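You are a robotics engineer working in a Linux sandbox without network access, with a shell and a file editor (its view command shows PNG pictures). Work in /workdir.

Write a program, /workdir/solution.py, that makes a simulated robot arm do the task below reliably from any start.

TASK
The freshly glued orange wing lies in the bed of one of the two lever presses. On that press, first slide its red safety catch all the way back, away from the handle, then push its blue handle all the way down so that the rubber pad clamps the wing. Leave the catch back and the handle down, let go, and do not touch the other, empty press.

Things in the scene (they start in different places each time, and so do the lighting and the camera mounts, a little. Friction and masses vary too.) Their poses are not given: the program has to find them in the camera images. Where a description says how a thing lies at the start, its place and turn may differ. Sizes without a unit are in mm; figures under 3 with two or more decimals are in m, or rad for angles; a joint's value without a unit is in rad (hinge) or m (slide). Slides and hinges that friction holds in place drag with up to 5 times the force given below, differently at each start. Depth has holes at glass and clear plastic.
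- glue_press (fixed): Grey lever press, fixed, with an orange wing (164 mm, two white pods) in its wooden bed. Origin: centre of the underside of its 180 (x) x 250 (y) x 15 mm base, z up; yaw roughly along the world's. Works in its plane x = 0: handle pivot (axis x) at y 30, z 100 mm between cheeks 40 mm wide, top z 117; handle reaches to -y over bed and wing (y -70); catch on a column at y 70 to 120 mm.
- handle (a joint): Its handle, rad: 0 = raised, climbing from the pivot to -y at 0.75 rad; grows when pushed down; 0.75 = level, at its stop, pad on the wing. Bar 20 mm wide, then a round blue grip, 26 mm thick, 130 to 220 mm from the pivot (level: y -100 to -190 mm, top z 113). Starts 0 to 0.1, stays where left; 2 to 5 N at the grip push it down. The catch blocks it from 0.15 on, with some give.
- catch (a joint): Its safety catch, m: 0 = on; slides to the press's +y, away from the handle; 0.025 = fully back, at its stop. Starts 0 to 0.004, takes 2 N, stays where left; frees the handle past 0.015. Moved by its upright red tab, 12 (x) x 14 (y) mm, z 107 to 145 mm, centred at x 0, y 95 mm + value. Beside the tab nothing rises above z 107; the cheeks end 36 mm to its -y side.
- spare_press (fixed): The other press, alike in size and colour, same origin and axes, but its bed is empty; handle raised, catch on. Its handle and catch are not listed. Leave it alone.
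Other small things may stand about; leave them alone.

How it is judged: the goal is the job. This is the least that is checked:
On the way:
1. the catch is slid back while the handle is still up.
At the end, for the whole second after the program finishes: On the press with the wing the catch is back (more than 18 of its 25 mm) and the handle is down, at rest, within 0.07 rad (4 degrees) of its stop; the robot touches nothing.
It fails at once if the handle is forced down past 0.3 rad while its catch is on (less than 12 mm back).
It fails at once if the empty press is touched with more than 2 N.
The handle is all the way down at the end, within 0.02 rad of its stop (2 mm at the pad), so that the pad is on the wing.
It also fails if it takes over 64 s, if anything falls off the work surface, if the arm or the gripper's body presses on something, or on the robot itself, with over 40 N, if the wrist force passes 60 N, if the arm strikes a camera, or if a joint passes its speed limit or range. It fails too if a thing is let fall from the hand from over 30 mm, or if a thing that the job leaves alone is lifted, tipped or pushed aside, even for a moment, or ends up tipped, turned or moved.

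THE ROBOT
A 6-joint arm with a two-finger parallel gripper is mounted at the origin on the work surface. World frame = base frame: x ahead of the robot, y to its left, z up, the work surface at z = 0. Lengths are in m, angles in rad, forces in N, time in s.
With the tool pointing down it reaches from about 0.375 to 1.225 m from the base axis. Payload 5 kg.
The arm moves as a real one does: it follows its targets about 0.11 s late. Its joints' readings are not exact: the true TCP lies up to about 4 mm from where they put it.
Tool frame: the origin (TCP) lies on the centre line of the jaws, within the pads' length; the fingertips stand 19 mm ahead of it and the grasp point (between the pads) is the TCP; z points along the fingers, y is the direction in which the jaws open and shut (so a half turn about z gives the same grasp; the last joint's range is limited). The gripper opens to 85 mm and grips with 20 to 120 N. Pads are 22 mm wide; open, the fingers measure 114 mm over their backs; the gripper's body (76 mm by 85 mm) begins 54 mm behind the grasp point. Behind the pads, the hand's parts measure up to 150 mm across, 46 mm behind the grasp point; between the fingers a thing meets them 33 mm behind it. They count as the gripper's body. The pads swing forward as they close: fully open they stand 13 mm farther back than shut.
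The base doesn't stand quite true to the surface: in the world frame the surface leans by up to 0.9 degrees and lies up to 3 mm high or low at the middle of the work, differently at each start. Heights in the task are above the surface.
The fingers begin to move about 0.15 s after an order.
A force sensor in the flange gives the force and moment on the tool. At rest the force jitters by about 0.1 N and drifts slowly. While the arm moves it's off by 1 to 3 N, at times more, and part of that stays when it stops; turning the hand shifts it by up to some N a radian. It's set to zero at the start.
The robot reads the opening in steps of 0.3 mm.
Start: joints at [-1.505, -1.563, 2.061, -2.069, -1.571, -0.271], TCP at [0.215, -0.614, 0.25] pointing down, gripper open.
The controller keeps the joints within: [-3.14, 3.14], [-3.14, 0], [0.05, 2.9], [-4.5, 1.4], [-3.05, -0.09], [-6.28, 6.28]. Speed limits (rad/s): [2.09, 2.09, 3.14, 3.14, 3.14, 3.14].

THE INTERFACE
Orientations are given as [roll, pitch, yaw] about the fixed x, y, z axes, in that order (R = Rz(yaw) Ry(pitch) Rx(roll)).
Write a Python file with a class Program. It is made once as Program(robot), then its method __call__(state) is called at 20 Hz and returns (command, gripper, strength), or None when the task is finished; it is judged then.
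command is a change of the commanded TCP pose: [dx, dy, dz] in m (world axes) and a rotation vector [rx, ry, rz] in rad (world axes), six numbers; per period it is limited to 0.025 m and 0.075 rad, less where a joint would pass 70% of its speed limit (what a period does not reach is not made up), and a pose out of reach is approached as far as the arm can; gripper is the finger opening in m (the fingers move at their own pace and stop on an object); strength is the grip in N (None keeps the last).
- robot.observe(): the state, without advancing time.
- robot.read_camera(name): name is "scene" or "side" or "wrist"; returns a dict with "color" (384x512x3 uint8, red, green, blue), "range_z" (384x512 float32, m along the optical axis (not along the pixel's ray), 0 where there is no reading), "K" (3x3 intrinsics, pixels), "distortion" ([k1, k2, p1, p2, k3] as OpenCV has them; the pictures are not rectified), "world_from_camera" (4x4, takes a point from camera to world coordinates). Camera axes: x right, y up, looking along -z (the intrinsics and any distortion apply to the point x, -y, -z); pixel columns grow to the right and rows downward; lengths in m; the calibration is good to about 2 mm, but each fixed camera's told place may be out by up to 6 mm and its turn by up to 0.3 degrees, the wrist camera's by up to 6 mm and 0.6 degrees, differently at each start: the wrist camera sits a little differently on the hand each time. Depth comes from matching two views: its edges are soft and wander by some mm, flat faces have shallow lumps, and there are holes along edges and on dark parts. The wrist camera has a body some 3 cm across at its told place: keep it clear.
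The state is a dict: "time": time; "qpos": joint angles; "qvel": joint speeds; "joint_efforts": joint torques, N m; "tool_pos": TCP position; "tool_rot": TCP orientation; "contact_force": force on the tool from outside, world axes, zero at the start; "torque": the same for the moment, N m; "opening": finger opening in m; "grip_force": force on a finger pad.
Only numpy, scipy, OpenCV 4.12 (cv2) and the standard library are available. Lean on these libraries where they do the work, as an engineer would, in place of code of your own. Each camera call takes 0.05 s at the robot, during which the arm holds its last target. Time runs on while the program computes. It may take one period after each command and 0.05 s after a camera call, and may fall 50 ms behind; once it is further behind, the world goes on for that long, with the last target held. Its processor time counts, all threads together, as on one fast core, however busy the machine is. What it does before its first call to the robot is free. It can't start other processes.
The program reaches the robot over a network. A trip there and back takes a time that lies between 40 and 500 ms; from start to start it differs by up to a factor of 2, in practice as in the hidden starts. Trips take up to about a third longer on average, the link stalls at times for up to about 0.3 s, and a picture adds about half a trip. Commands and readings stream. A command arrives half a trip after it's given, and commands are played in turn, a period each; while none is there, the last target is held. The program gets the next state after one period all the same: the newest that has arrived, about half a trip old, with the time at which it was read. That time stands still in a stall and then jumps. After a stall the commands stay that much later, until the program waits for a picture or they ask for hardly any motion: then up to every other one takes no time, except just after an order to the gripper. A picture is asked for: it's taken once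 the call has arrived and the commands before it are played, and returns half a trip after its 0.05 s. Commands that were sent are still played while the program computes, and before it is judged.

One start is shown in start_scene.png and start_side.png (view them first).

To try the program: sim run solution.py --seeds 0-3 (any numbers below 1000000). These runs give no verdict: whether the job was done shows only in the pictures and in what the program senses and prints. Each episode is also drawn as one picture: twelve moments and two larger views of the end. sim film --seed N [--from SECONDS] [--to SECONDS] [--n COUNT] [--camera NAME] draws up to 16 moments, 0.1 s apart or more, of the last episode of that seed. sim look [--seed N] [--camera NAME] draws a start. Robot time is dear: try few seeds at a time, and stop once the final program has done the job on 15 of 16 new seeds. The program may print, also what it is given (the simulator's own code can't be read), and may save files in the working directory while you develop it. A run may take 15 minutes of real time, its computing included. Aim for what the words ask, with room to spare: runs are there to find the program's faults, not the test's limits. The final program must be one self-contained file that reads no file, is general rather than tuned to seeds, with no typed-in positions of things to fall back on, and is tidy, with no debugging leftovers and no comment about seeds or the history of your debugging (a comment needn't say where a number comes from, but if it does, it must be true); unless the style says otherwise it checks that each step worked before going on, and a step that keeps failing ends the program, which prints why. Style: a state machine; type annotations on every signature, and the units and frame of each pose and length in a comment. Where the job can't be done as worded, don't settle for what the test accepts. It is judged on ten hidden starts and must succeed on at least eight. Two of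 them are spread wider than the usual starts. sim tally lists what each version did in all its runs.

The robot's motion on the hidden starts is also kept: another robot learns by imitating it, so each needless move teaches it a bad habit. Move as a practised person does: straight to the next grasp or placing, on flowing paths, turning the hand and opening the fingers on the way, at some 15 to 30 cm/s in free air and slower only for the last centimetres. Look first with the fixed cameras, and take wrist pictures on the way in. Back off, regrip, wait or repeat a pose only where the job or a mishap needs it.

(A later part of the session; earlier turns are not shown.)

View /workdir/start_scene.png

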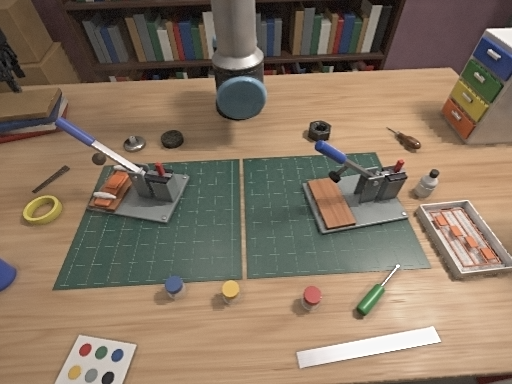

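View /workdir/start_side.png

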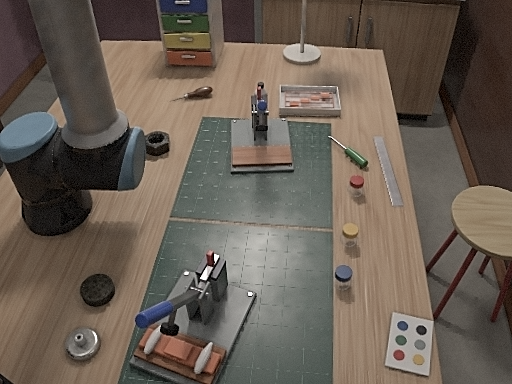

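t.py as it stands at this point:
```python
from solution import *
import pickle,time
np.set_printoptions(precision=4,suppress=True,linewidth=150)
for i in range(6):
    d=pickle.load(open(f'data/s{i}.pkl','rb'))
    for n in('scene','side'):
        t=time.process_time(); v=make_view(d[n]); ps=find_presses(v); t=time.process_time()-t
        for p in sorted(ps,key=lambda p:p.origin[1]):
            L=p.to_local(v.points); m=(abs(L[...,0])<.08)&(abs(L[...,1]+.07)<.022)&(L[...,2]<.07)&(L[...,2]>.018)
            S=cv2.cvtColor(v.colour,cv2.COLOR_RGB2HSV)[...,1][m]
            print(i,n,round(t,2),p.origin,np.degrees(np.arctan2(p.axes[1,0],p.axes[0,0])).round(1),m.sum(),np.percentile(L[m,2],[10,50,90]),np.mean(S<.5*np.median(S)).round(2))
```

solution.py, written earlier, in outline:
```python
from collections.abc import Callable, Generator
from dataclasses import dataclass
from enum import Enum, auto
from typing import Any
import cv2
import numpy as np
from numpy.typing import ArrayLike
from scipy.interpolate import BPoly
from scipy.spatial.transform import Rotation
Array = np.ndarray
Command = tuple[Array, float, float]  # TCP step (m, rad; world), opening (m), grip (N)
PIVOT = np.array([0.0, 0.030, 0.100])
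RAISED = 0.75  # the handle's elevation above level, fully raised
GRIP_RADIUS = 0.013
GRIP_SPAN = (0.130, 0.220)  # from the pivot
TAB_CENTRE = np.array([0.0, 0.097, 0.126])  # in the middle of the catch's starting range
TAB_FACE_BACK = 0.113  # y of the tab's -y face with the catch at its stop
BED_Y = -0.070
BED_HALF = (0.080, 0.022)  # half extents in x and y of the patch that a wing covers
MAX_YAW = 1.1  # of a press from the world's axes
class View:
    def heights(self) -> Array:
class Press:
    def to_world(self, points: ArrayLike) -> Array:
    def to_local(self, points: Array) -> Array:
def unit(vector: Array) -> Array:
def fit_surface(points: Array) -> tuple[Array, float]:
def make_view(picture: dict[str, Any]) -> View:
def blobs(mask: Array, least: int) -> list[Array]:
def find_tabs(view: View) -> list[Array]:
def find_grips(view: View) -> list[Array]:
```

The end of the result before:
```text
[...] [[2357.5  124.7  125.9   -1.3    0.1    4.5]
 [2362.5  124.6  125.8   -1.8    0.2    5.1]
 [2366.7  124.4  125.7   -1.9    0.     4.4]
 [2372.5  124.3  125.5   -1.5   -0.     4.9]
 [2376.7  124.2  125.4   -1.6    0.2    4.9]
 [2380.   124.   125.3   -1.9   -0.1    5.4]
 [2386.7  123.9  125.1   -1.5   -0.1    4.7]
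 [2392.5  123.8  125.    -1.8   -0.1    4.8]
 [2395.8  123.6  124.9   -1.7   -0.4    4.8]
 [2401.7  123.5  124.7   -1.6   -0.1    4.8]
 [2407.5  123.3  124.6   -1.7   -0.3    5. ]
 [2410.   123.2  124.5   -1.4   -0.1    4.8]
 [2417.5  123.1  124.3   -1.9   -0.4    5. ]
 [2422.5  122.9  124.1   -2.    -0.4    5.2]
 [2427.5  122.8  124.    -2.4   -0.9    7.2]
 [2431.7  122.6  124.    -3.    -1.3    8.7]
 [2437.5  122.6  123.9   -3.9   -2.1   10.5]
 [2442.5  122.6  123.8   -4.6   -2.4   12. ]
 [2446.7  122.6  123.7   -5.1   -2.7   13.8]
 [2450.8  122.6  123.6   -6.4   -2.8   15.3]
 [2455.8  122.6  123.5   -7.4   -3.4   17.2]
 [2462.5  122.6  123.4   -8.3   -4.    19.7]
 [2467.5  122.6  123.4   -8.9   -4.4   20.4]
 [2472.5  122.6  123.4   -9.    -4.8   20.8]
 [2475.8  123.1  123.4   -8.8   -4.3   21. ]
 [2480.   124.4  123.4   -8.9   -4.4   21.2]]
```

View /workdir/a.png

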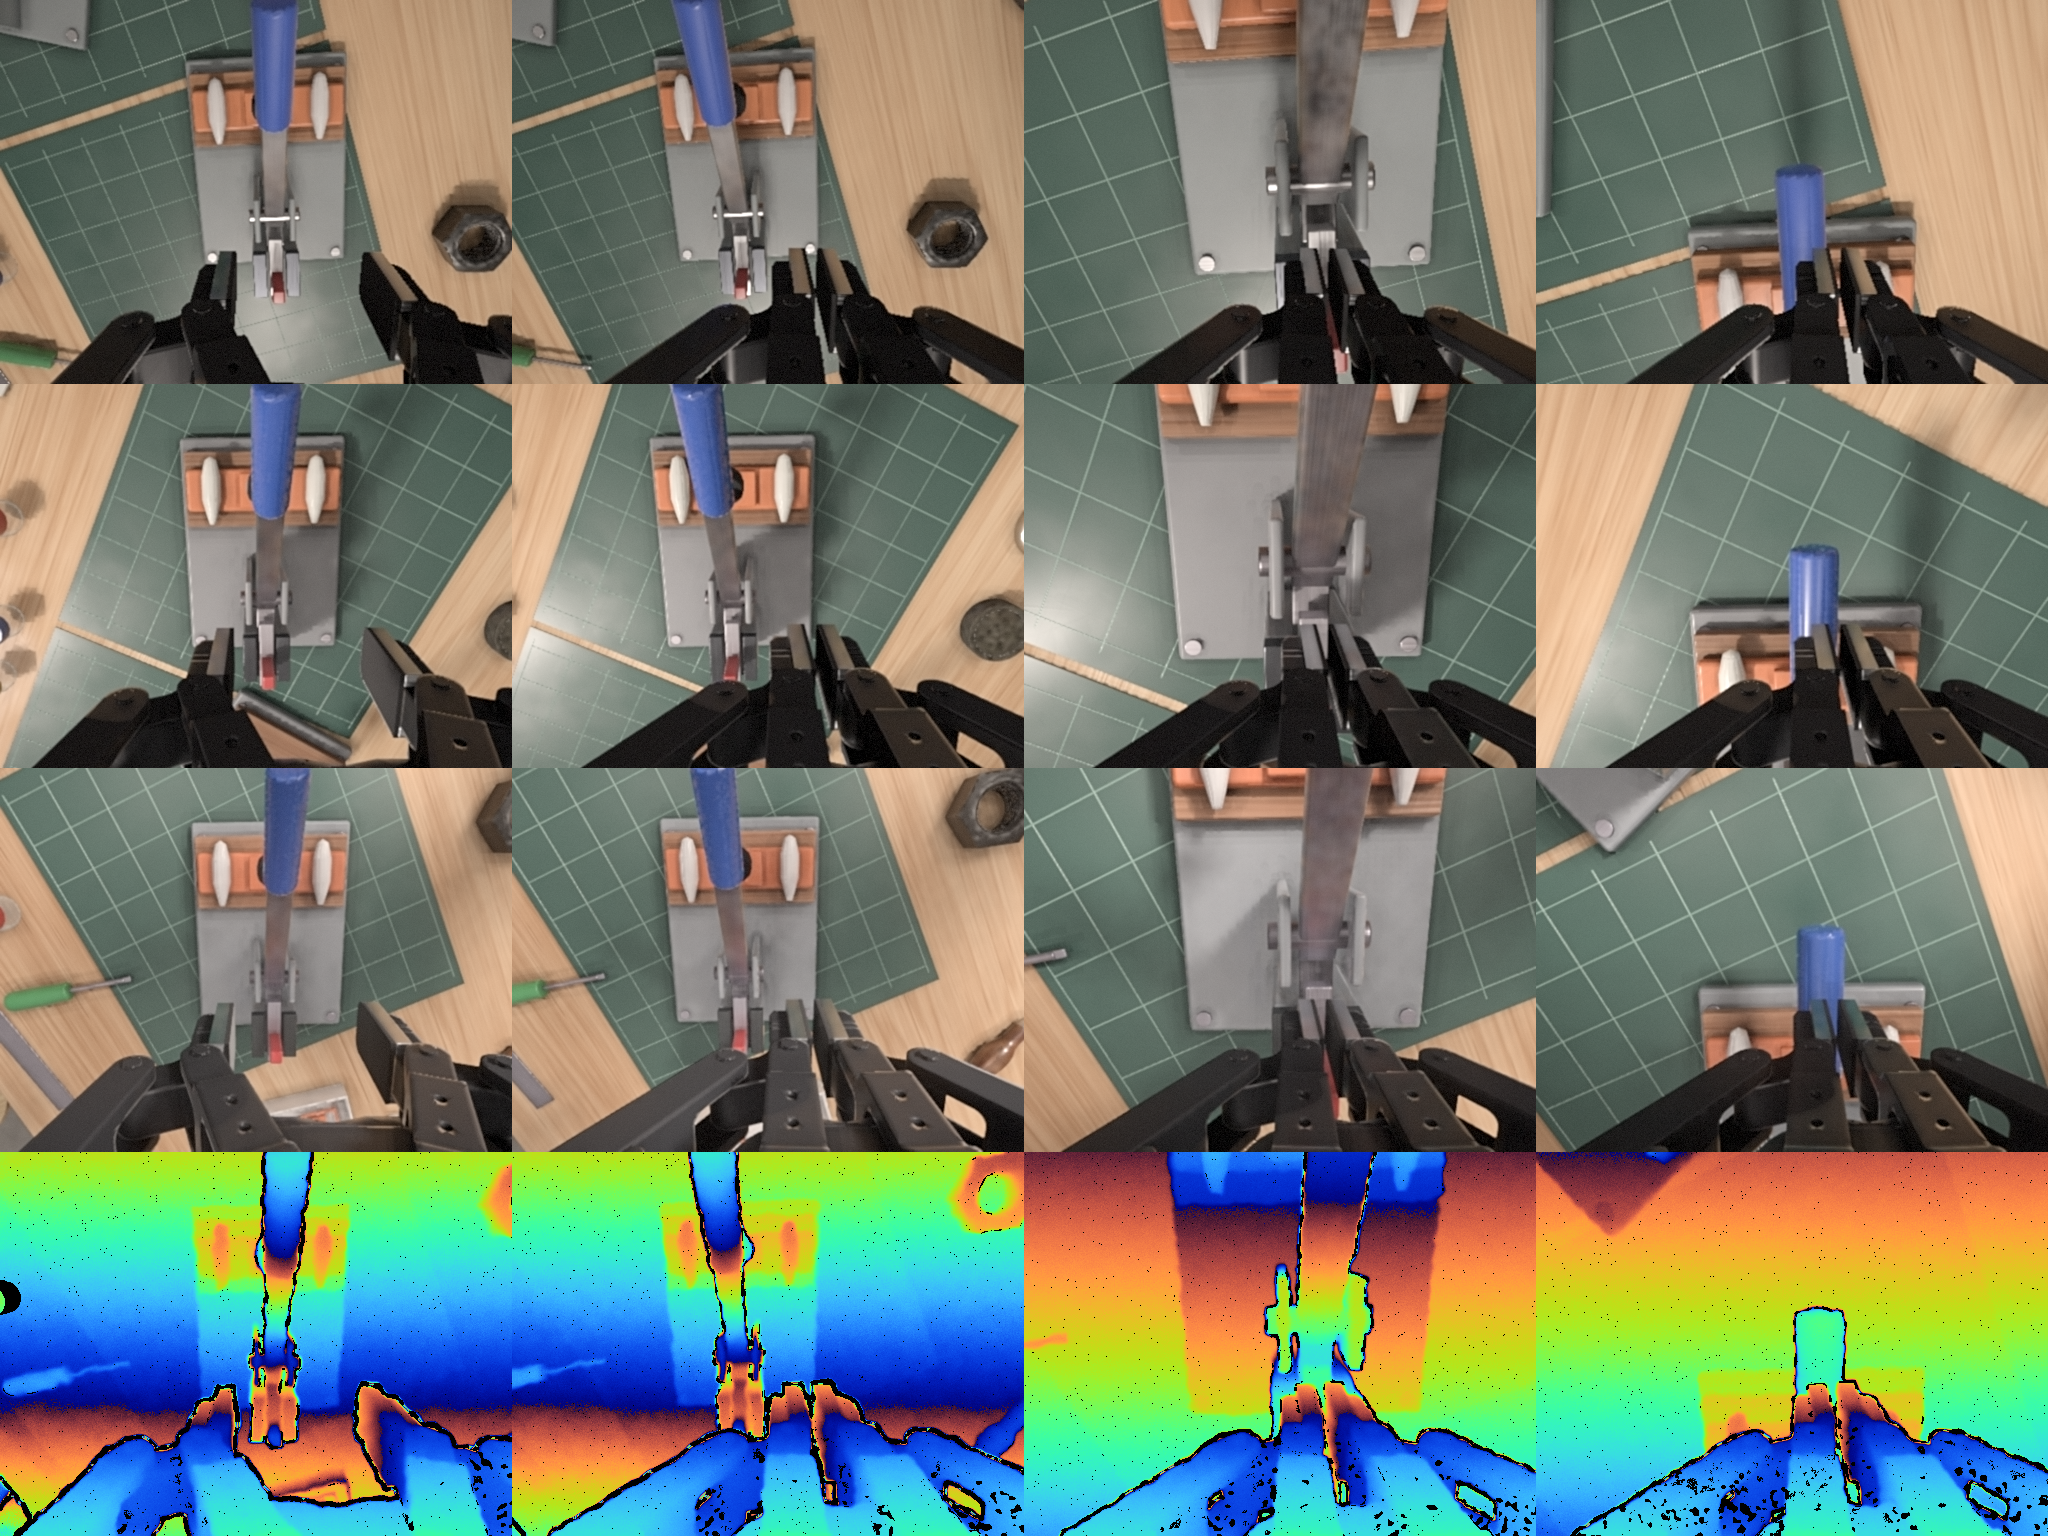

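```bash
cd /workdir; cat > w.py <<'E'
from perc import *
import pickle
np.set_printoptions(precision=1,suppress=True,linewidth=150)
rows=[]
for h in (1011287,1002403,1015632):
    D=pickle.load(open(f'data/p{h}.pkl','rb')); P=Press(*D['P']); row=[]
    L=D['log'];a=L[L[:,0]==1]; f=(a[:,8:11]@P.axes)[:,1]; y=P.to_local(a[:,5:8])[:,1]*1e3; k=np.argmax(f<np.median(f[8:16])-1.5); print(h,'touch',y[k-1:k+1],f[k-2:k+3])
    for k in '12':
        v=make_view(D['w'+k]); pos,R=D['c'+k]
        E=D['w'+k]['world_from_camera']; print('  cam in tool',(E[:3,3]-pos)@R*1e3,(E[:3,3]-D['s'+k]['tool_pos'])@R*1e3, D['s'+k]['opening'])
        for p in find_presses(v):
            l=p.to_local(v.points); m=(abs(l[...,0])<.08)&(abs(l[...,0])>.04)&(l[...,1]>-.02)&(l[...,1]<.1)&(l[...,2]<.03)
            m2=(abs(l[...,0])<.02)&(abs(l[...,0])>.009)&(l[...,1]>.075)&(l[...,1]<.115)&(abs(l[...,2]-.107)<.015)
            print('  ',k,'tab',P.to_local(p.to_world(TAB_CENTRE))*1e3,'grip',P.to_local(p.to_world([0,-.16,.113]))*1e3,'up',v.up@P.axes*1e3,'base',np.median(l[m,2])*1e3,np.median(l[m2,2])*1e3)
        Q=((v.points-pos)@R).reshape(-1,3)*1e3; Q=Q[Q[:,2]<45]
        for i,j in((1,2),(0,2),(1,0)):
            im=np.full((480,600,3),255,np.uint8)
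            for g in range(-50,51,10):
                cv2.line(im,(300+g*6,0),(300+g*6,480),(200,200,200) if g else (0,0,255));cv2.line(im,(0,240+g*6),(600,240+g*6),(200,200,200) if g else (0,0,255))
            q=Q if j==2 else Q[Q[:,2]>-15]
            u=(300+q[:,i]*6).astype(int);w=(240+q[:,j]*6).astype(int);ok=(u>=0)&(u<600)&(w>=0)&(w<480); im[w[ok],u[ok]]=0
            if k=='1':row.append(im)
    rows.append(np.hstack(row))
cv2.imwrite('a.png',np.vstack(rows))
E
python3 w.py
```

View /workdir/a.png

```text
1011287 touch [76.4 77.7] [-2.5 -2.  -9.  -9.8 -9.8]
  cam in tool [  73.8  -18.2 -124. ] [  73.7  -18.2 -124. ] 0.050048
   1 tab [ -7.5  97.  125.7] grip [   8.5 -159.5  112.8] up [   6.     0.8 1000. ] base 14.043190986402507 103.364534175639
  cam in tool [  70.6  -20.1 -124. ] [  70.6  -20.  -124. ] 0.004896
   2 tab [ -7.2  97.6 125.1] grip [   7.7 -159.   112.6] up [   5.3    2.1 1000. ] base 14.098810625958652 103.66562194369105
1002403 touch [80.3 81.4] [-0.1 -0.7 -2.6 -6.3 -6.5]
  cam in tool [  71.5  -15.7 -124. ] [  71.4  -15.8 -124. ] 0.050048
   1 tab [  0.6 100.2 135.3] grip [   5.7 -156.6  119. ] up [ -4.6 -13.1 999.9] base 13.85667129444469 102.85202437330084
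  cam in tool [  70.6  -20.1 -124. ] [  70.6  -20.  -123.9] 0.004896
   2 tab [  1.1  95.7 135.6] grip [   5.7 -161.   119.3] up [ -7.5 -12.9 999.9] base 13.813610161351649 102.68265799082715
1015632 touch [80.9 81.8] [2.5 3.  0.8 0.3 0.2]
  cam in tool [  74.7  -18.5 -123.9] [  74.4  -18.5 -123.9] 0.050048
   1 tab [ -5.7  97.  117.8] grip [   0.2 -159.9  104.8] up [   0.2    0.2 1000. ] base 14.264013423974744 103.19772152409618
  cam in tool [  70.6  -20.1 -124. ] [  70.6  -20.  -124. ] 0.004896
   2 tab [ -5.3  91.8 117.6] grip [  -0.5 -165.2  104.8] up [  -0.7    1.  1000. ] base 14.17740996093919 102.83150196786681
```

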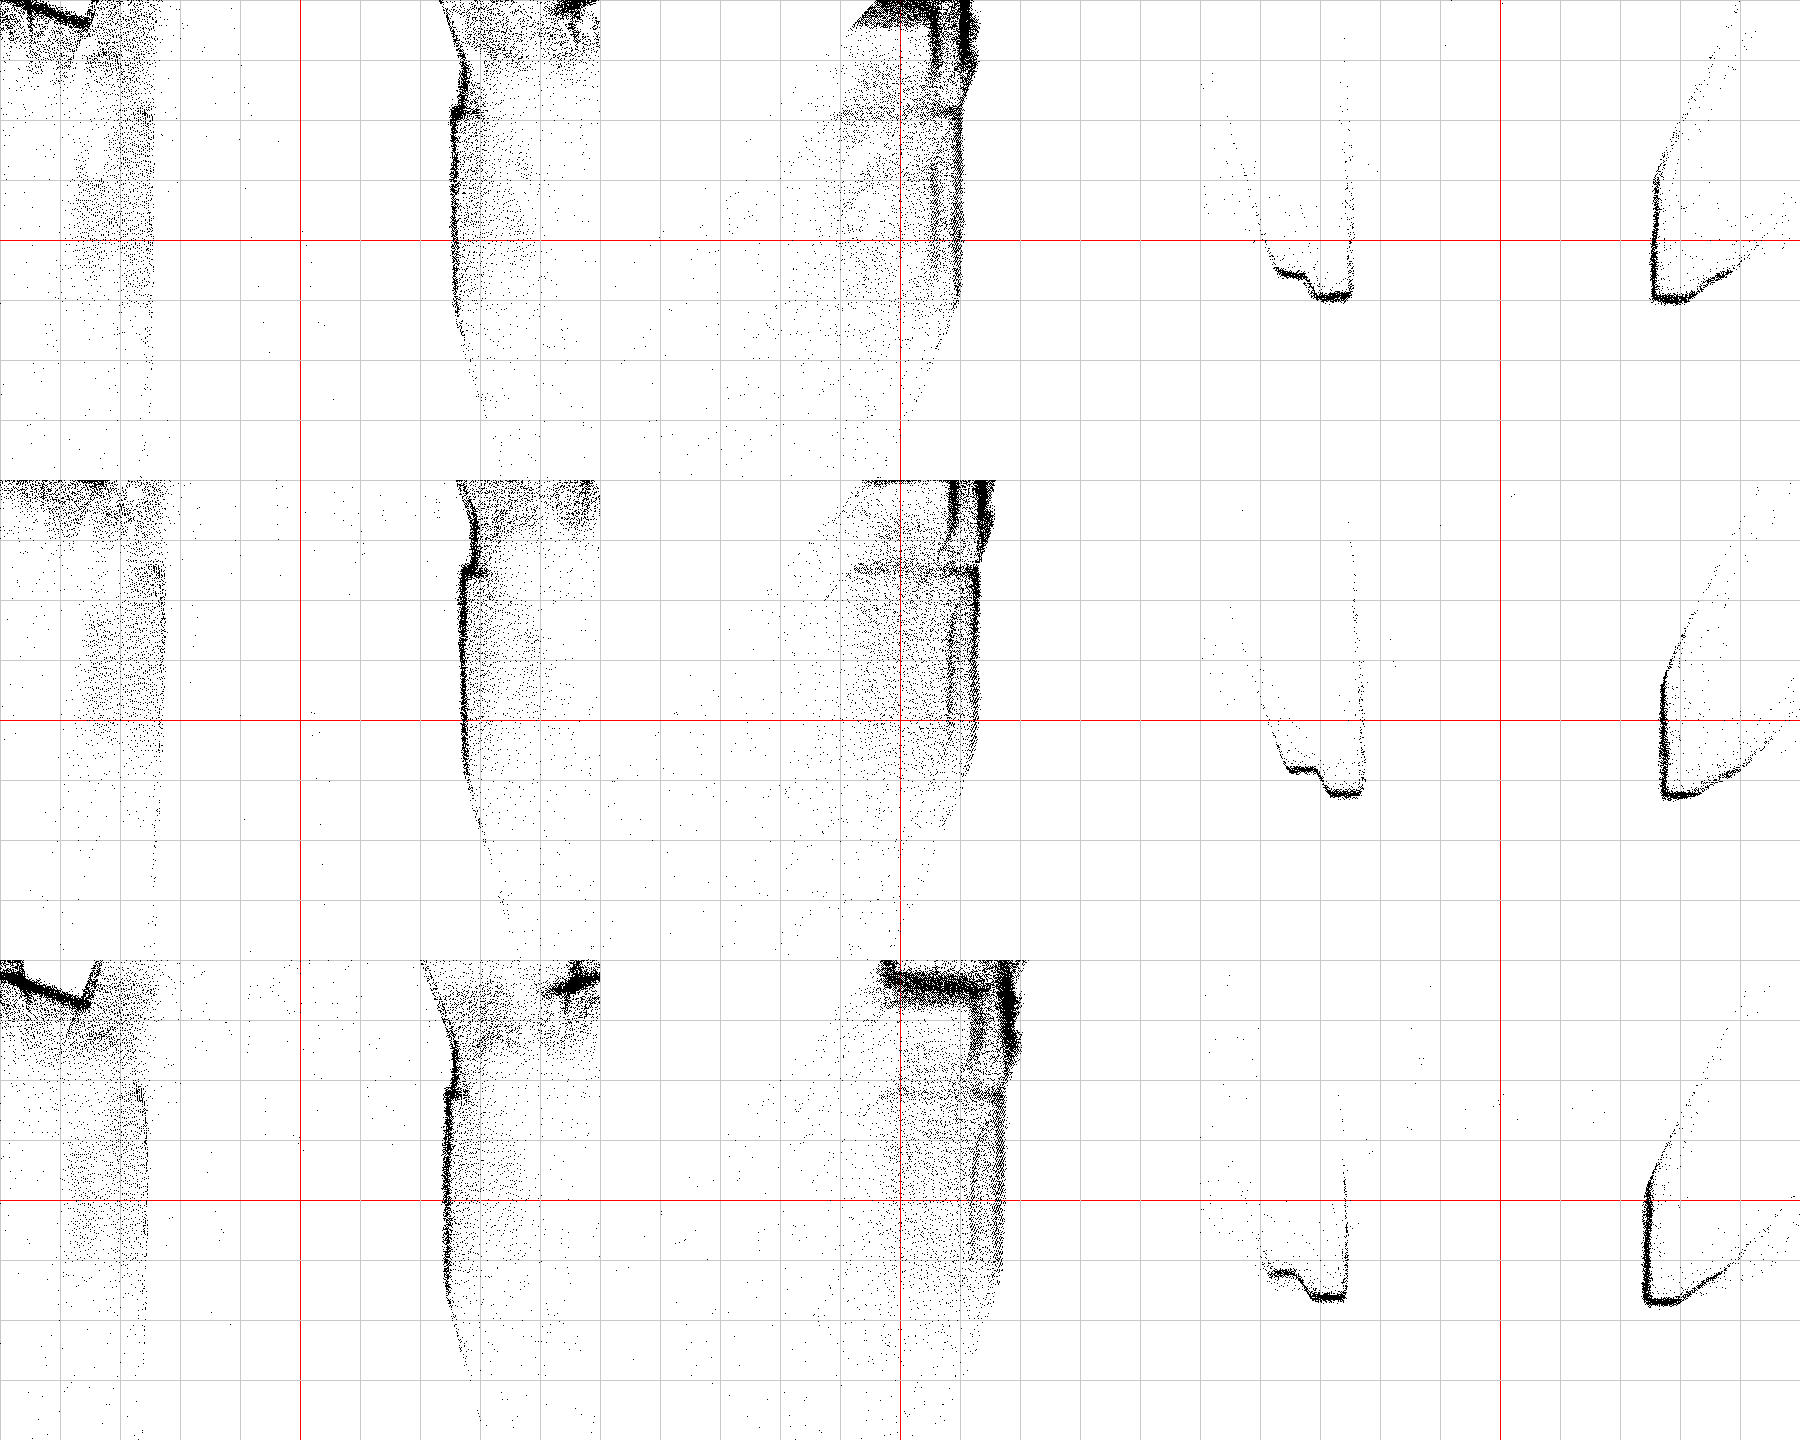

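```bash
cd /workdir; cat > solution.py <<'E'
"""Slide back the safety catch of the press that holds the wing, then push its handle down.

The fixed cameras pick the press, and one wrist picture on the way in places it against the
fingers. Both parts are pushed with the nearly shut fingers, and both stops are felt by force.

Units: m, rad, s, N. Frames:
  world  the robot's base: x ahead, y left, z up
  press  centre of the underside of a press's base: z up, handle towards -y, catch towards +y
  tool   the TCP: z along the fingers, y along the jaws' travel, wrist camera on the +x side
"""
from collections import Counter
from collections.abc import Generator, Iterator
from dataclasses import dataclass
from enum import Enum, auto
from itertools import chain
from typing import Any

import cv2
import numpy as np
from numpy.typing import ArrayLike
from scipy.interpolate import BPoly, CubicHermiteSpline, make_interp_spline
from scipy.spatial.transform import Rotation, Slerp

Array = np.ndarray
Command = tuple[Array, float, float]  # TCP step (m, rad; world), opening (m), grip (N)

# The press (m, rad; press frame).
PIVOT = np.array([0.0, 0.030, 0.100])
RAISED = 0.75  # the handle's elevation above level, fully raised
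BLOCKED = 0.60  # the elevation below which it moves only with the catch back
GRIP_RADIUS = 0.013
GRIP_SPAN = (0.130, 0.220)  # from the pivot
TAB_CENTRE = np.array([0.0, 0.097, 0.126])  # in the middle of the catch's starting range
TAB_FACE_BACK = 0.113  # y of the tab's -y face with the catch at its stop
BASE_TOP = 0.015
BED_Y = -0.070
WING_HEIGHT = 0.035  # a wing rises above this, an empty bed does not
MAX_YAW = 1.1  # of a press from the world's axes

# The hand (m; tool frame).
FINGERTIP = 0.019  # z of the shut fingers' tips
PAD_HALF_WIDTH = 0.011  # along x
VIEW_OPENING = 0.050  # the wrist camera sees the tab between the fingers
PAD_HEEL = -0.021  # z of the pads' rear ends at that opening
PUSH_OPENING = 0.004  # widens the pushing face, yet is far narrower than the tab
STRENGTH = 60.0  # N
# Fingers down, jaws across the handle, camera on the handle's side.
PRESS_FROM_TOOL = np.array([[0.0, -1.0, 0.0], [-1.0, 0.0, 0.0], [0.0, 0.0, -1.0]])

# Places of the TCP (m; press frame) and lengths along its way (m).
VIEWPOINT = np.array([0.010, -0.020, 0.335])  # high enough to pass over the raised handles
CATCH_ENTRY = np.array([0.0, 0.070, TAB_CENTRE[2] + FINGERTIP])
CATCH_STOP = np.array([0.0, TAB_FACE_BACK - PAD_HALF_WIDTH, CATCH_ENTRY[2]])
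LEVER = 0.198  # from the pivot to where the fingertips' edge meets the grip
LIFT = 0.045  # off the handle at the end
CREEP_ZONE = 0.0035  # creeping begins this far short of where a stop is expected
STOP_TOLERANCE = 0.008  # a stop must be felt within this of where it is expected
MAX_LEAD = 0.0017  # of the target over the TCP when creeping: bounds the force in a link stall

# Pace (s, m/s, m/s^2) and forces (N).
PERIOD = 0.05
FREE_SPEED = 0.28
SWING_SPEED = 0.15
MEET_SPEED = 0.06
SLIDE_SPEED = 0.04
CREEP_SPEED = 0.004
ACCELERATION = 0.6
STOP_FORCE = 4.0  # the rise over a part's drag that marks its stop
JAM_FORCE = 32.0
TOUCH_FORCE = 8.0  # more than the force sensor's error
PATIENCE = 8.0  # s, for a creep to end or the arm to settle
MAX_TRIES = 3


class StepFailed(Exception):
    """A step's check did not pass."""


# ---------------------------------------------------------------- perception


@dataclass
class View:
    """One picture, pixel by pixel, in the world frame."""

    colour: Array  # HxWx3, RGB
    eye: Array  # the camera's place (m, world)
    rays: Array  # HxWx3, sight lines (world), scaled to 1 m along the optical axis
    points: Array  # HxWx3 (m, world), NaN without a reading
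    up: Array  # unit normal of the work surface (world)
    level: float  # the surface is where up . point = level (m)

    @property
    def heights(self) -> Array:
        """Heights of the points above the work surface (m)."""
        return self.points @ self.up - self.level


@dataclass
class Frame:
    """The pose of a press, or of the tool, in the world."""

    origin: Array  # m, world
    axes: Array  # 3x3, the frame's axes as columns (world)

    def to_world(self, points: ArrayLike) -> Array:
        """Points (m) from this frame to the world frame."""
        return np.asarray(points) @ self.axes.T + self.origin

    def to_local(self, points: Array) -> Array:
        """Points (m) from the world frame to this frame."""
        return (points - self.origin) @ self.axes


def unit(vector: Array) -> Array:
    """The vector scaled to length 1; zero stays zero."""
    return vector / max(np.linalg.norm(vector), 1e-12)


def inside(points: Array, low: ArrayLike, high: ArrayLike) -> Array:
    """The points, as Nx3, in the box between two corners (m, the points' frame)."""
    return points[np.all((points > low) & (points < high), axis=-1)]


def fit_surface(points: Array) -> tuple[Array, float]:
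    """The work surface's unit normal (world) and level (m), from a view's points (m, world)."""
    near = points[np.abs(points[..., 2]) < 0.03]
    if len(near) < 500:
        raise StepFailed("the work surface is not in the picture")
    design = np.c_[near[:, :2], np.ones(len(near))]
    plane = np.array([0.0, 0.0, np.median(near[:, 2])])
    for band in (0.010, 0.006, 0.004, 0.003, 0.003):
        on = np.abs(design @ plane - near[:, 2]) < band
        plane = np.linalg.lstsq(design[on], near[on, 2], rcond=None)[0]
    up = unit(np.array([-plane[0], -plane[1], 1.0]))
    return up, float(plane[2] * up[2])


def make_view(picture: dict[str, Any]) -> View:
    """Take a camera's picture into the world frame."""
    depth = np.where(picture["range_z"] > 0, picture["range_z"], np.nan)
    pixels = np.indices(depth.shape, np.float32)[::-1].reshape(2, -1).T.copy()
    flat = cv2.undistortPoints(pixels, picture["K"], np.asarray(picture["distortion"]))
    pose = picture["world_from_camera"]
    rays = cv2.transform(flat.reshape(*depth.shape, 2), pose[:3, :3] * [1, -1, -1])
    points = pose[:3, 3] + rays * depth[..., None]
    return View(picture["color"], pose[:3, 3], rays, points, *fit_surface(points[::4, ::4]))


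def blobs(mask: Array, least: int) -> list[Array]:
    """Masks of the connected patches with at least so many pixels, the largest first."""
    _, labels, stats, _ = cv2.connectedComponentsWithStats(mask.astype(np.uint8))
    areas = stats[:, cv2.CC_STAT_AREA]
    return [labels == i for i in np.argsort(-areas) if i and areas[i] >= least]


def find_tabs(view: View) -> list[Array]:
    """Centres (m, world) of the red things at the height of a catch's tab."""
    red, green, blue = cv2.split(view.colour.astype(np.float32))
    is_red = (red > 1.25 * green + 6) & (np.abs(green - blue) < 0.4 * (red - green))
    heights = view.heights
    drop = view.level + TAB_CENTRE[2] - view.eye @ view.up  # m, from the camera along the normal
    centres = []
    for blob in blobs(is_red & ~(heights < -0.02) & ~(heights > 0.18), 12):
        if np.mean(np.abs(heights[blob] - TAB_CENTRE[2]) < 0.03) > 0.2:
            # The outline is sharper than the depth, so its middle is cast onto the known height.
            ray = view.rays[blob].mean(axis=0)
            centres.append(view.eye + ray * drop / (ray @ view.up))
    return centres


def find_grips(view: View) -> list[Array]:
    """A point (m, world) on the axis of each blue thing at a height that a grip can have."""
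    red, green, blue = cv2.split(view.colour.astype(np.float32))
    is_blue = (blue > 1.12 * np.maximum(red, green) + 3) & (blue - green > green - red)
    heights = view.heights
    inwards = GRIP_RADIUS * np.pi / 4  # m, mean depth of a cylinder's axis behind its visible half
    return [
        view.points[blob].mean(axis=0) + inwards * unit(view.rays[blob].mean(axis=0))
        for blob in blobs(is_blue & (heights > 0.09) & (heights < 0.28), 25)
    ]


def is_press(view: View, press: Frame, grip: Array) -> bool:
    """Whether the grip (m, world) and a base plate are where a press in this pose has them."""
    lever = press.to_local(grip) - PIVOT  # m, press
    if not (
        press.axes[0, 0] > np.cos(MAX_YAW)
        and GRIP_SPAN[0] < np.linalg.norm(lever) < GRIP_SPAN[1]
        and -0.1 < np.arctan2(lever[2], -lever[1]) < RAISED + 0.2
    ):
        return False
    plate = inside(press.to_local(view.points), (-0.08, -0.03, -0.01), (0.08, 0.11, 0.03))
    return len(plate) > 50 and abs(np.median(plate[:, 2]) - BASE_TOP) < 0.006


def find_presses(view: View) -> Iterator[Frame]:
    """The presses in a view, each placed by its tab and turned by its grip."""
    grips = find_grips(view)
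    for tab in find_tabs(view):
        for grip in grips:
            across = unit(np.cross(tab - grip, view.up))
            axes = np.column_stack([across, np.cross(view.up, across), view.up])
            press = Frame(tab - axes @ TAB_CENTRE, axes)
            if is_press(view, press, grip):
                yield press
                break


def bed_height(view: View, press: Frame) -> float:
    """The top (m, press z) of the bed or of what lies in it; 0 if the bed is hidden."""
    bed = inside(press.to_local(view.points), (-0.08, BED_Y - 0.022, 0.018), (0.08, BED_Y + 0.022, 0.06))
    return float(np.percentile(bed[:, 2], 75)) if len(bed) > 50 else 0.0


def find_glue_press(views: list[View]) -> Frame:
    """The press with the wing, from the view in which the wing stands out most."""
    seen = [(bed_height(view, press), press) for view in views for press in find_presses(view)]
    loaded = [pair for pair in seen if pair[0] > WING_HEIGHT]
    if not loaded:
        raise StepFailed("no press with a wing in its bed was seen")
    return max(loaded, key=lambda pair: pair[0])[1]


def camera_error(view: View, tool: Frame) -> Array:
    """How far (m, world) the wrist view shows the pads from where they are at VIEW_OPENING."""
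    points = tool.to_local(view.points)  # m, tool
    pads = inside(points, (-0.01, -0.045, -0.010), (0.025, 0.045, 0.004))
    if len(pads) < 100:
        raise StepFailed("the fingers are not in the wrist picture")
    faces = pads[pads[:, 0] > np.percentile(pads[:, 0], 95) - 0.002]  # the pads' +x sides
    left, right = faces[faces[:, 1] < 0], faces[faces[:, 1] > 0]
    if min(len(left), len(right)) < 10:
        raise StepFailed("only one finger is in the wrist picture")
    x, y, _ = (np.median(left, axis=0) + np.median(right, axis=0)) / 2
    inner = y + VIEW_OPENING / 2
    heel = inside(points, (x - 0.016, inner + 0.001, PAD_HEEL - 0.01), (x - 0.003, inner + 0.004, PAD_HEEL + 0.01))
    if len(heel) < 10:
        raise StepFailed("the pad's rear end is not in the wrist picture")
    return tool.axes @ [x - PAD_HALF_WIDTH, y, np.median(heel[:, 2]) - PAD_HEEL]


# ---------------------------------------------------------------- paths


def curve(*controls: Array) -> Array:
    """Points along the Bezier curve with these control points (m, all in one frame)."""
    return BPoly(np.array(controls)[:, None, :], [0, 1])(np.linspace(0, 1, 80))


def handle_arc(first: float, last: float) -> Array:
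    """TCP places (m, press) that keep the fingertips on the grip between two elevations (rad)."""
    elevation = np.linspace(first, last, 60)
    along = np.c_[np.zeros_like(elevation), -np.cos(elevation), np.sin(elevation)]
    normal = np.cross(along, [1.0, 0.0, 0.0])
    return PIVOT + LEVER * along + GRIP_RADIUS * normal + [0.0, PAD_HALF_WIDTH, FINGERTIP]


def pace(*legs: tuple[Array, float]) -> Array:
    """A place (m) per period, rest to rest, along joined legs of (points in m, top speed in m/s)."""
    points = np.vstack([legs[0][0][:1], *(leg[1:] for leg, _ in legs)])
    limit = np.concatenate([[0.0], *(np.full(len(leg) - 1, speed) for leg, speed in legs)])
    limit[-1] = 0.0
    way = np.r_[0.0, np.cumsum(np.linalg.norm(np.diff(points, axis=0), axis=1) + 1e-9)]
    bend = np.linalg.norm(np.gradient(np.gradient(points, way, axis=0), way, axis=0), axis=1)
    squared = np.minimum(limit**2, ACCELERATION / (bend + 1e-9))
    speed = np.sqrt(np.min(squared + 2 * ACCELERATION * np.abs(way[:, None] - way), axis=1))
    times = np.r_[0.0, np.cumsum(2 * np.diff(way) / (speed[1:] + speed[:-1]))]
    ticks = np.linspace(0.0, times[-1], int(np.ceil(times[-1] / PERIOD)) + 1)[1:]
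    return make_interp_spline(way, points, k=1)(CubicHermiteSpline(times, way, speed)(ticks))


# ---------------------------------------------------------------- state machine


class Phase(Enum):
    """The states of the job."""

    SURVEY = auto()
    APPROACH = auto()
    INSPECT = auto()
    SLIDE_CATCH = auto()
    PUSH_HANDLE = auto()
    LET_GO = auto()
    BACK_OFF = auto()
    DONE = auto()


Step = Generator[Command, None, Phase]  # yields a state's commands, returns the next state

# Where a failed state is taken up again; the others are simply repeated.
RECOVERY = {
    Phase.INSPECT: Phase.BACK_OFF,
    Phase.SLIDE_CATCH: Phase.BACK_OFF,
    Phase.PUSH_HANDLE: Phase.BACK_OFF,
}


class Program:
    """Runs the states, one command per call."""

    def __init__(self, robot: Any) -> None:
        self.robot = robot
        self.state: dict[str, Any] = robot.observe()
        self.target: Array = np.array(self.state["tool_pos"])  # commanded TCP place (m, world)
        self.turn = Rotation.from_euler("xyz", self.state["tool_rot"])  # commanded, world from tool
        self.opening: float = self.state["opening"]  # commanded (m)
        world_from_tool = np.eye(4)
        world_from_tool[:3] = np.c_[self.turn.as_matrix(), self.target]
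        # 4x4 (m), read while the arm is at rest; it places the tool in later wrist pictures.
        self.camera_from_tool = np.linalg.inv(robot.read_camera("wrist")["world_from_camera"]) @ world_from_tool
        self.press: Frame  # the press with the wing, known after SURVEY
        self.free_force = np.zeros(3)  # the sensor's reading in free air (N, world)
        self.catch_touched = False
        self.catch_back = False
        self.commands = self.run()

    def __call__(self, state: dict[str, Any]) -> Command | None:
        self.state = state
        return next(self.commands, None)

    def run(self) -> Iterator[Command]:
        """Go from state to state until the job is done or a step keeps failing."""
        handlers = {
            Phase.SURVEY: self.survey,
            Phase.APPROACH: self.approach,
            Phase.INSPECT: self.inspect,
            Phase.SLIDE_CATCH: self.slide_catch,
            Phase.PUSH_HANDLE: self.push_handle,
            Phase.LET_GO: self.let_go,
            Phase.BACK_OFF: self.back_off,
        }
        failures: Counter[Phase] = Counter()
        phase = Phase.SURVEY
        while phase is not Phase.DONE:
            try:
                outcome = handlers[phase]()
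                phase = outcome if isinstance(outcome, Phase) else (yield from outcome)
            except StepFailed as reason:
                failures[phase] += 1
                print(f"{phase.name} failed: {reason}")
                if failures[phase] == MAX_TRIES:
                    print(f"Giving up after {MAX_TRIES} tries.")
                    return
                phase = RECOVERY.get(phase, phase)
        print("Done: the catch is back and the handle is down.")

    # The states.

    def survey(self) -> Phase:
        """Find the press with the wing with the fixed cameras."""
        self.press = find_glue_press([make_view(self.robot.read_camera(name)) for name in ("scene", "side")])
        return Phase.APPROACH

    def approach(self) -> Step:
        """Rise over the handles to the viewpoint, turning the hand and narrowing the fingers."""
        self.opening = VIEW_OPENING
        goal = self.press.to_world(VIEWPOINT)
        aloft = np.r_[self.target[:2], goal[2]]  # m, world
        route = pace((curve(self.target, *(aloft + (goal - aloft) * share for share in (0.15, 0.3)), goal), FREE_SPEED))
        turns = Slerp([0, 1], Rotation.from_matrix([self.turn.as_matrix(), self.press.axes @ PRESS_FROM_TOOL]))
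        for tick, place in enumerate(route, 1):
            yield self.command(place, turns(np.sin(np.pi / 2 * tick / len(route)) ** 2))
        return Phase.INSPECT

    def inspect(self) -> Phase:
        """Confirm the wing and place the press against the fingers with the wrist camera."""
        picture = self.robot.read_camera("wrist")
        world_from_tool = picture["world_from_camera"] @ self.camera_from_tool
        tool = Frame(world_from_tool[:3, 3], world_from_tool[:3, :3])
        if np.linalg.norm(tool.origin - self.target) > 0.015:
            raise StepFailed("the arm did not reach the viewpoint")
        view = make_view(picture)
        press = find_glue_press([view])
        press.origin -= camera_error(view, tool)
        if self.catch_touched:  # a tab that may have moved no longer marks the press's y
            press.origin = press.to_world([0.0, press.to_local(self.press.origin)[1], 0.0])
        self.press = press
        self.free_force = np.array(self.state["contact_force"])
        return Phase.PUSH_HANDLE if self.catch_back else Phase.SLIDE_CATCH

    def slide_catch(self) -> Step:
        """Swoop in between the cheeks and the tab, and push the tab to its stop."""
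        self.opening = PUSH_OPENING
        self.catch_touched = True
        back = np.array([0.0, 1.0, 0.0])  # press
        corner = CATCH_ENTRY - 0.02 * back
        swoop = curve(self.press.to_local(self.target), corner + [0.0, -0.01, 0.04], corner, CATCH_ENTRY)
        slide = curve(CATCH_ENTRY, CATCH_STOP - CREEP_ZONE * back)
        yield from self.push_to_stop(pace((swoop, FREE_SPEED), (slide, SLIDE_SPEED)), back)
        self.catch_back = True
        return Phase.PUSH_HANDLE

    def push_handle(self) -> Step:
        """Climb along the handle, come down on its grip and follow its arc to the stop."""
        self.opening = PUSH_OPENING
        nearly_level = 0.1  # rad
        meet = handle_arc(RAISED + 0.04, BLOCKED)
        swing = handle_arc(BLOCKED, nearly_level)
        land = handle_arc(nearly_level, CREEP_ZONE / LEVER)
        here = self.press.to_local(self.target)  # m, press
        climb = curve(here, here + [0.0, -0.03, 0.005], meet[0] + 0.05 * unit(meet[0] - meet[1]), meet[0])
        route = pace((climb, FREE_SPEED), (meet, MEET_SPEED), (swing, SWING_SPEED), (land, SLIDE_SPEED))
        yield from self.push_to_stop(route, np.array([0.0, 0.0, -1.0]))
        return Phase.LET_GO

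    def let_go(self) -> Step:
        """Lift the fingers off the handle."""
        here = self.press.to_local(self.target)  # m, press
        yield from self.move_to_rest(curve(here, here + [0.0, 0.0, LIFT]), 0.01)
        if np.linalg.norm(self.force()) > TOUCH_FORCE:
            raise StepFailed("the hand still touches something")
        return Phase.DONE

    def back_off(self) -> Step:
        """After a mishap, withdraw upwards for a fresh look from a slightly different place."""
        here = self.press.to_local(self.target)  # m, press
        clear = here + [0.0, -0.01, 0.01]
        goal = np.r_[VIEWPOINT[:2], max(VIEWPOINT[2], here[2]) + 0.015]
        self.opening = VIEW_OPENING
        yield from self.move_to_rest(curve(here, clear, np.r_[clear[:2], goal[2]], goal), 0.002)
        return Phase.INSPECT

    # Moving and feeling.

    def command(self, place: Array, turn: Rotation | None = None) -> Command:
        """The command that takes the target to a place (m, world) and turn (world from tool)."""
        turn = self.turn if turn is None else turn
        change = np.r_[place - self.target, (turn * self.turn.inv()).as_rotvec()]
        self.target, self.turn = place, turn
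        return change, self.opening, STRENGTH

    def tcp(self) -> Array:
        """The TCP's place as last read (m, press)."""
        return self.press.to_local(self.state["tool_pos"])

    def force(self) -> Array:
        """The contact force on the tool as last read (N, press)."""
        return (self.state["contact_force"] - self.free_force) @ self.press.axes

    def move_to_rest(self, path: Array, tolerance: float) -> Iterator[Command]:
        """Follow a path (m, press) in free air until the TCP is within a tolerance (m) of its end."""
        for place in self.press.to_world(pace((path, FREE_SPEED))):
            yield self.command(place)
        deadline = self.state["time"] + PATIENCE
        while np.linalg.norm(self.tcp() - path[-1]) > tolerance:
            if self.state["time"] > deadline:
                self.target = np.array(self.state["tool_pos"])
                raise StepFailed("the arm did not reach its target")
            yield self.command(self.target)

    def creep(self, start: Array, direction: Array) -> Iterator[Array]:
        """Places (m, press) inching on from a start (m, press), never far ahead of the TCP."""
        advance = 0.0  # m
        deadline = self.state["time"] + PATIENCE
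        while advance < CREEP_ZONE + STOP_TOLERANCE + MAX_LEAD and self.state["time"] < deadline:
            allowed = (self.tcp() - start) @ direction + MAX_LEAD
            advance = np.clip(allowed, advance, advance + CREEP_SPEED * PERIOD)
            yield start + advance * direction

    def push_to_stop(self, route: Array, direction: Array) -> Iterator[Command]:
        """Follow a route (m, press) to just short of a part's stop, then creep on until it is felt.

        The direction (unit, press) is the way the part moves as it meets its stop.
        """
        stop = route[-1] + CREEP_ZONE * direction  # m, press
        drags = []  # N, resistance over the last stretch of the part's travel
        for place in chain(route, self.creep(route[-1], direction)):
            heading = unit(place - self.press.to_local(self.target))
            yield self.command(self.press.to_world(place))
            gap = np.linalg.norm(stop - self.tcp())  # m
            resistance = -self.force() @ direction
            if gap < STOP_TOLERANCE and drags and resistance > np.median(drags) + STOP_FORCE:
                return
            if -self.force() @ heading > JAM_FORCE:
                raise StepFailed(f"blocked {gap * 1000:.0f} mm from the stop")
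            if gap < 2 * STOP_TOLERANCE:
                drags.append(resistance)
        raise StepFailed("no stop was felt")
E
cat > dbg_tail.py <<'E'

import pickle
_P=Program
class _R:
    def __init__(s,r): s.r=r; s.pics=[]
    def observe(s): return s.r.observe()
    def read_camera(s,n):
        p=s.r.read_camera(n); s.pics.append((n,p)); return p
class Program(_P):
    def __init__(s,robot):
        s.log=[]; s.marks=[]; super().__init__(_R(robot))
    def push_to_stop(s,route,d):
        yield from super().push_to_stop(route,d)
        s.marks.append(len(s.log))
        print('felt past expected mm',round(1e3*((s.tcp()-route[-1])@d-CREEP_ZONE),1),'t',s.state['time'])
    def __call__(s,st):
        c=super().__call__(st)
        s.log.append(np.r_[st['time'],s.target,st['tool_pos'],st['contact_force']-s.free_force,st['opening']])
        if c is None:
            for n in('wrist','scene','side'): s.robot.read_camera(n)
            h=int(abs(s.robot.pics[1][1]['world_from_camera'][0,3])*1e6); print(h)
            pickle.dump(dict(pics=s.robot.pics,log=np.array(s.log),P=(s.press.origin,s.press.axes),marks=s.marks,cft=s.camera_from_tool),open(f'/workdir/data/r{h}.pkl','wb'))
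        return c
E
cat > t.py <<'E'
from solution import *
import pickle,time
np.set_printoptions(precision=1,suppress=True,linewidth=150)
for i in range(6):
    d=pickle.load(open(f'data/s{i}.pkl','rb'))
    for n in('scene','side'):
        v=make_view(d[n]); print(i,n,[(p.origin*1e3,round(bed_height(v,p)*1e3,1)) for p in find_presses(v)])
W=np.eye(4);W[:3]=np.c_[Rotation.from_euler('xyz',d['state']['tool_rot']).as_matrix(),d['state']['tool_pos']]; C=np.linalg.inv(d['wrist']['world_from_camera'])@W
for h in (1011287,1002403,1015632):
    D=pickle.load(open(f'data/p{h}.pkl','rb')); P=Frame(*D['P']); T=D['w1']['world_from_camera']@C; t=Frame(T[:3,3],T[:3,:3])
    v=make_view(D['w1']); e=camera_error(v,t); p=find_glue_press([v]); p.origin-=e
    print(e@t.axes*1e3,P.to_local(p.to_world([CATCH_STOP,handle_arc(0,0)[0]])).ravel()*1e3)
E
python3 t.py && cat solution.py dbg_tail.py > dbg.py && sim run dbg.py --seeds 0-3
```

```text
0 scene [(array([ 431.3, -207.3,    6.9]), 27.6), (array([424.2, 214.1,  12. ]), 41.8)]
0 side [(array([ 437.2, -210. ,    0.2]), 27.3), (array([426.6, 216.1,   4.3]), 42.6)]
1 scene [(array([ 577. , -266.7,   -4.9]), 44.0), (array([609. , 229.7,  -4.3]), 27.9)]
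1 side [(array([ 578.6, -269. ,   -3.1]), 42.3), (array([609.6, 226.3,  -4.3]), 27.7)]
2 scene [(array([ 587.2, -211.9,   -4.7]), 28.3), (array([409.7, 125.7,   0.2]), 43.8)]
2 side [(array([ 592.5, -217.8,   -2.3]), 27.2), (array([419.3, 118.5,   0. ]), 41.1)]
3 scene [(array([ 536.5, -197.9,   -5.3]), 44.7), (array([398. , 119.4,  -6.5]), 27.2)]
3 side [(array([ 537.4, -194.7,   -7.6]), 39.4), (array([408. , 115.3, -10.1]), 28.4)]
4 scene [(array([507.3, 282.8,   9.4]), 42.9), (array([ 497.3, -127.3,   10.2]), 27.7)]
4 side [(array([522.1, 292.4,   6.8]), 37.3), (array([ 494.7, -131.4,    7.6]), 26.4)]
5 scene [(array([ 521.8, -226.7,   -2.6]), 43.9), (array([575.5, 132.4,   1.1]), 27.7)]
5 side [(array([ 518.7, -232.8,    1.4]), 42.7), (array([574.5, 127. ,   6.5]), 29.2)]
[-4.7  0.6 -4. ] [  -7.2   99.9  140.8    8.9 -158.6  127.9]
[ 0.4 -0.3 -5.2] [  -0.   105.3  149.2    5.3 -153.5  132.9]
[ 1.4 -0.3  0.4] [  -6.   103.   137.2   -0.2 -155.9  124.3]
seed 0: ran (16.26 s, 0.07 s of it while the program computed)
  peaks (forces smoothed over 0.04 s; joint_speed as a share of its limit): {'wrist_N': 25.58, 'joint_speed': 0.38}
  printed:
    felt past expected mm -0.6 t 8.5
    felt past expected mm -1.5 t 12.9
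    Done: the catch is back and the handle is down.
    993900
seed 1: ran (13.87 s, 0.08 s of it while the program computed)
  peaks (forces smoothed over 0.04 s; joint_speed as a share of its limit): {'wrist_N': 20.84, 'joint_speed': 0.22}
  printed:
    felt past expected mm -1.9 t 6.8667
    felt past expected mm -3.6 t 10.6667
    Done: the catch is back and the handle is down.
    1004343
seed 2: ran (15.62 s, 0.07 s of it while the program computed)
  peaks (forces smoothed over 0.04 s; joint_speed as a share of its limit): {'wrist_N': 24.28, 'joint_speed': 0.38}
  printed:
    felt past expected mm 1.4 t 8.575
    felt past expected mm -3.4 t 12.475
    Done: the catch is back and the handle is down.
    1011287
seed 3: ran (14.63 s, 0.07 s of it while the program computed)
  peaks (forces smoothed over 0.04 s; joint_speed as a share of its limit): {'wrist_N': 23.59, 'joint_speed': 0.24}
  printed:
    felt past expected mm -0.2 t 6.9333
    felt past expected mm -0.5 t 11.6833
    Done: the catch is back and the handle is down.
    1002403
seed 0 drawn, picture: /workdir/pics/film_16_0.png
seed 1 drawn, picture: /workdir/pics/film_16_1.png
seed 2 drawn, picture: /workdir/pics/film_16_2.png
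seed 3 drawn, picture: /workdir/pics/film_16_3.png
4 run
```

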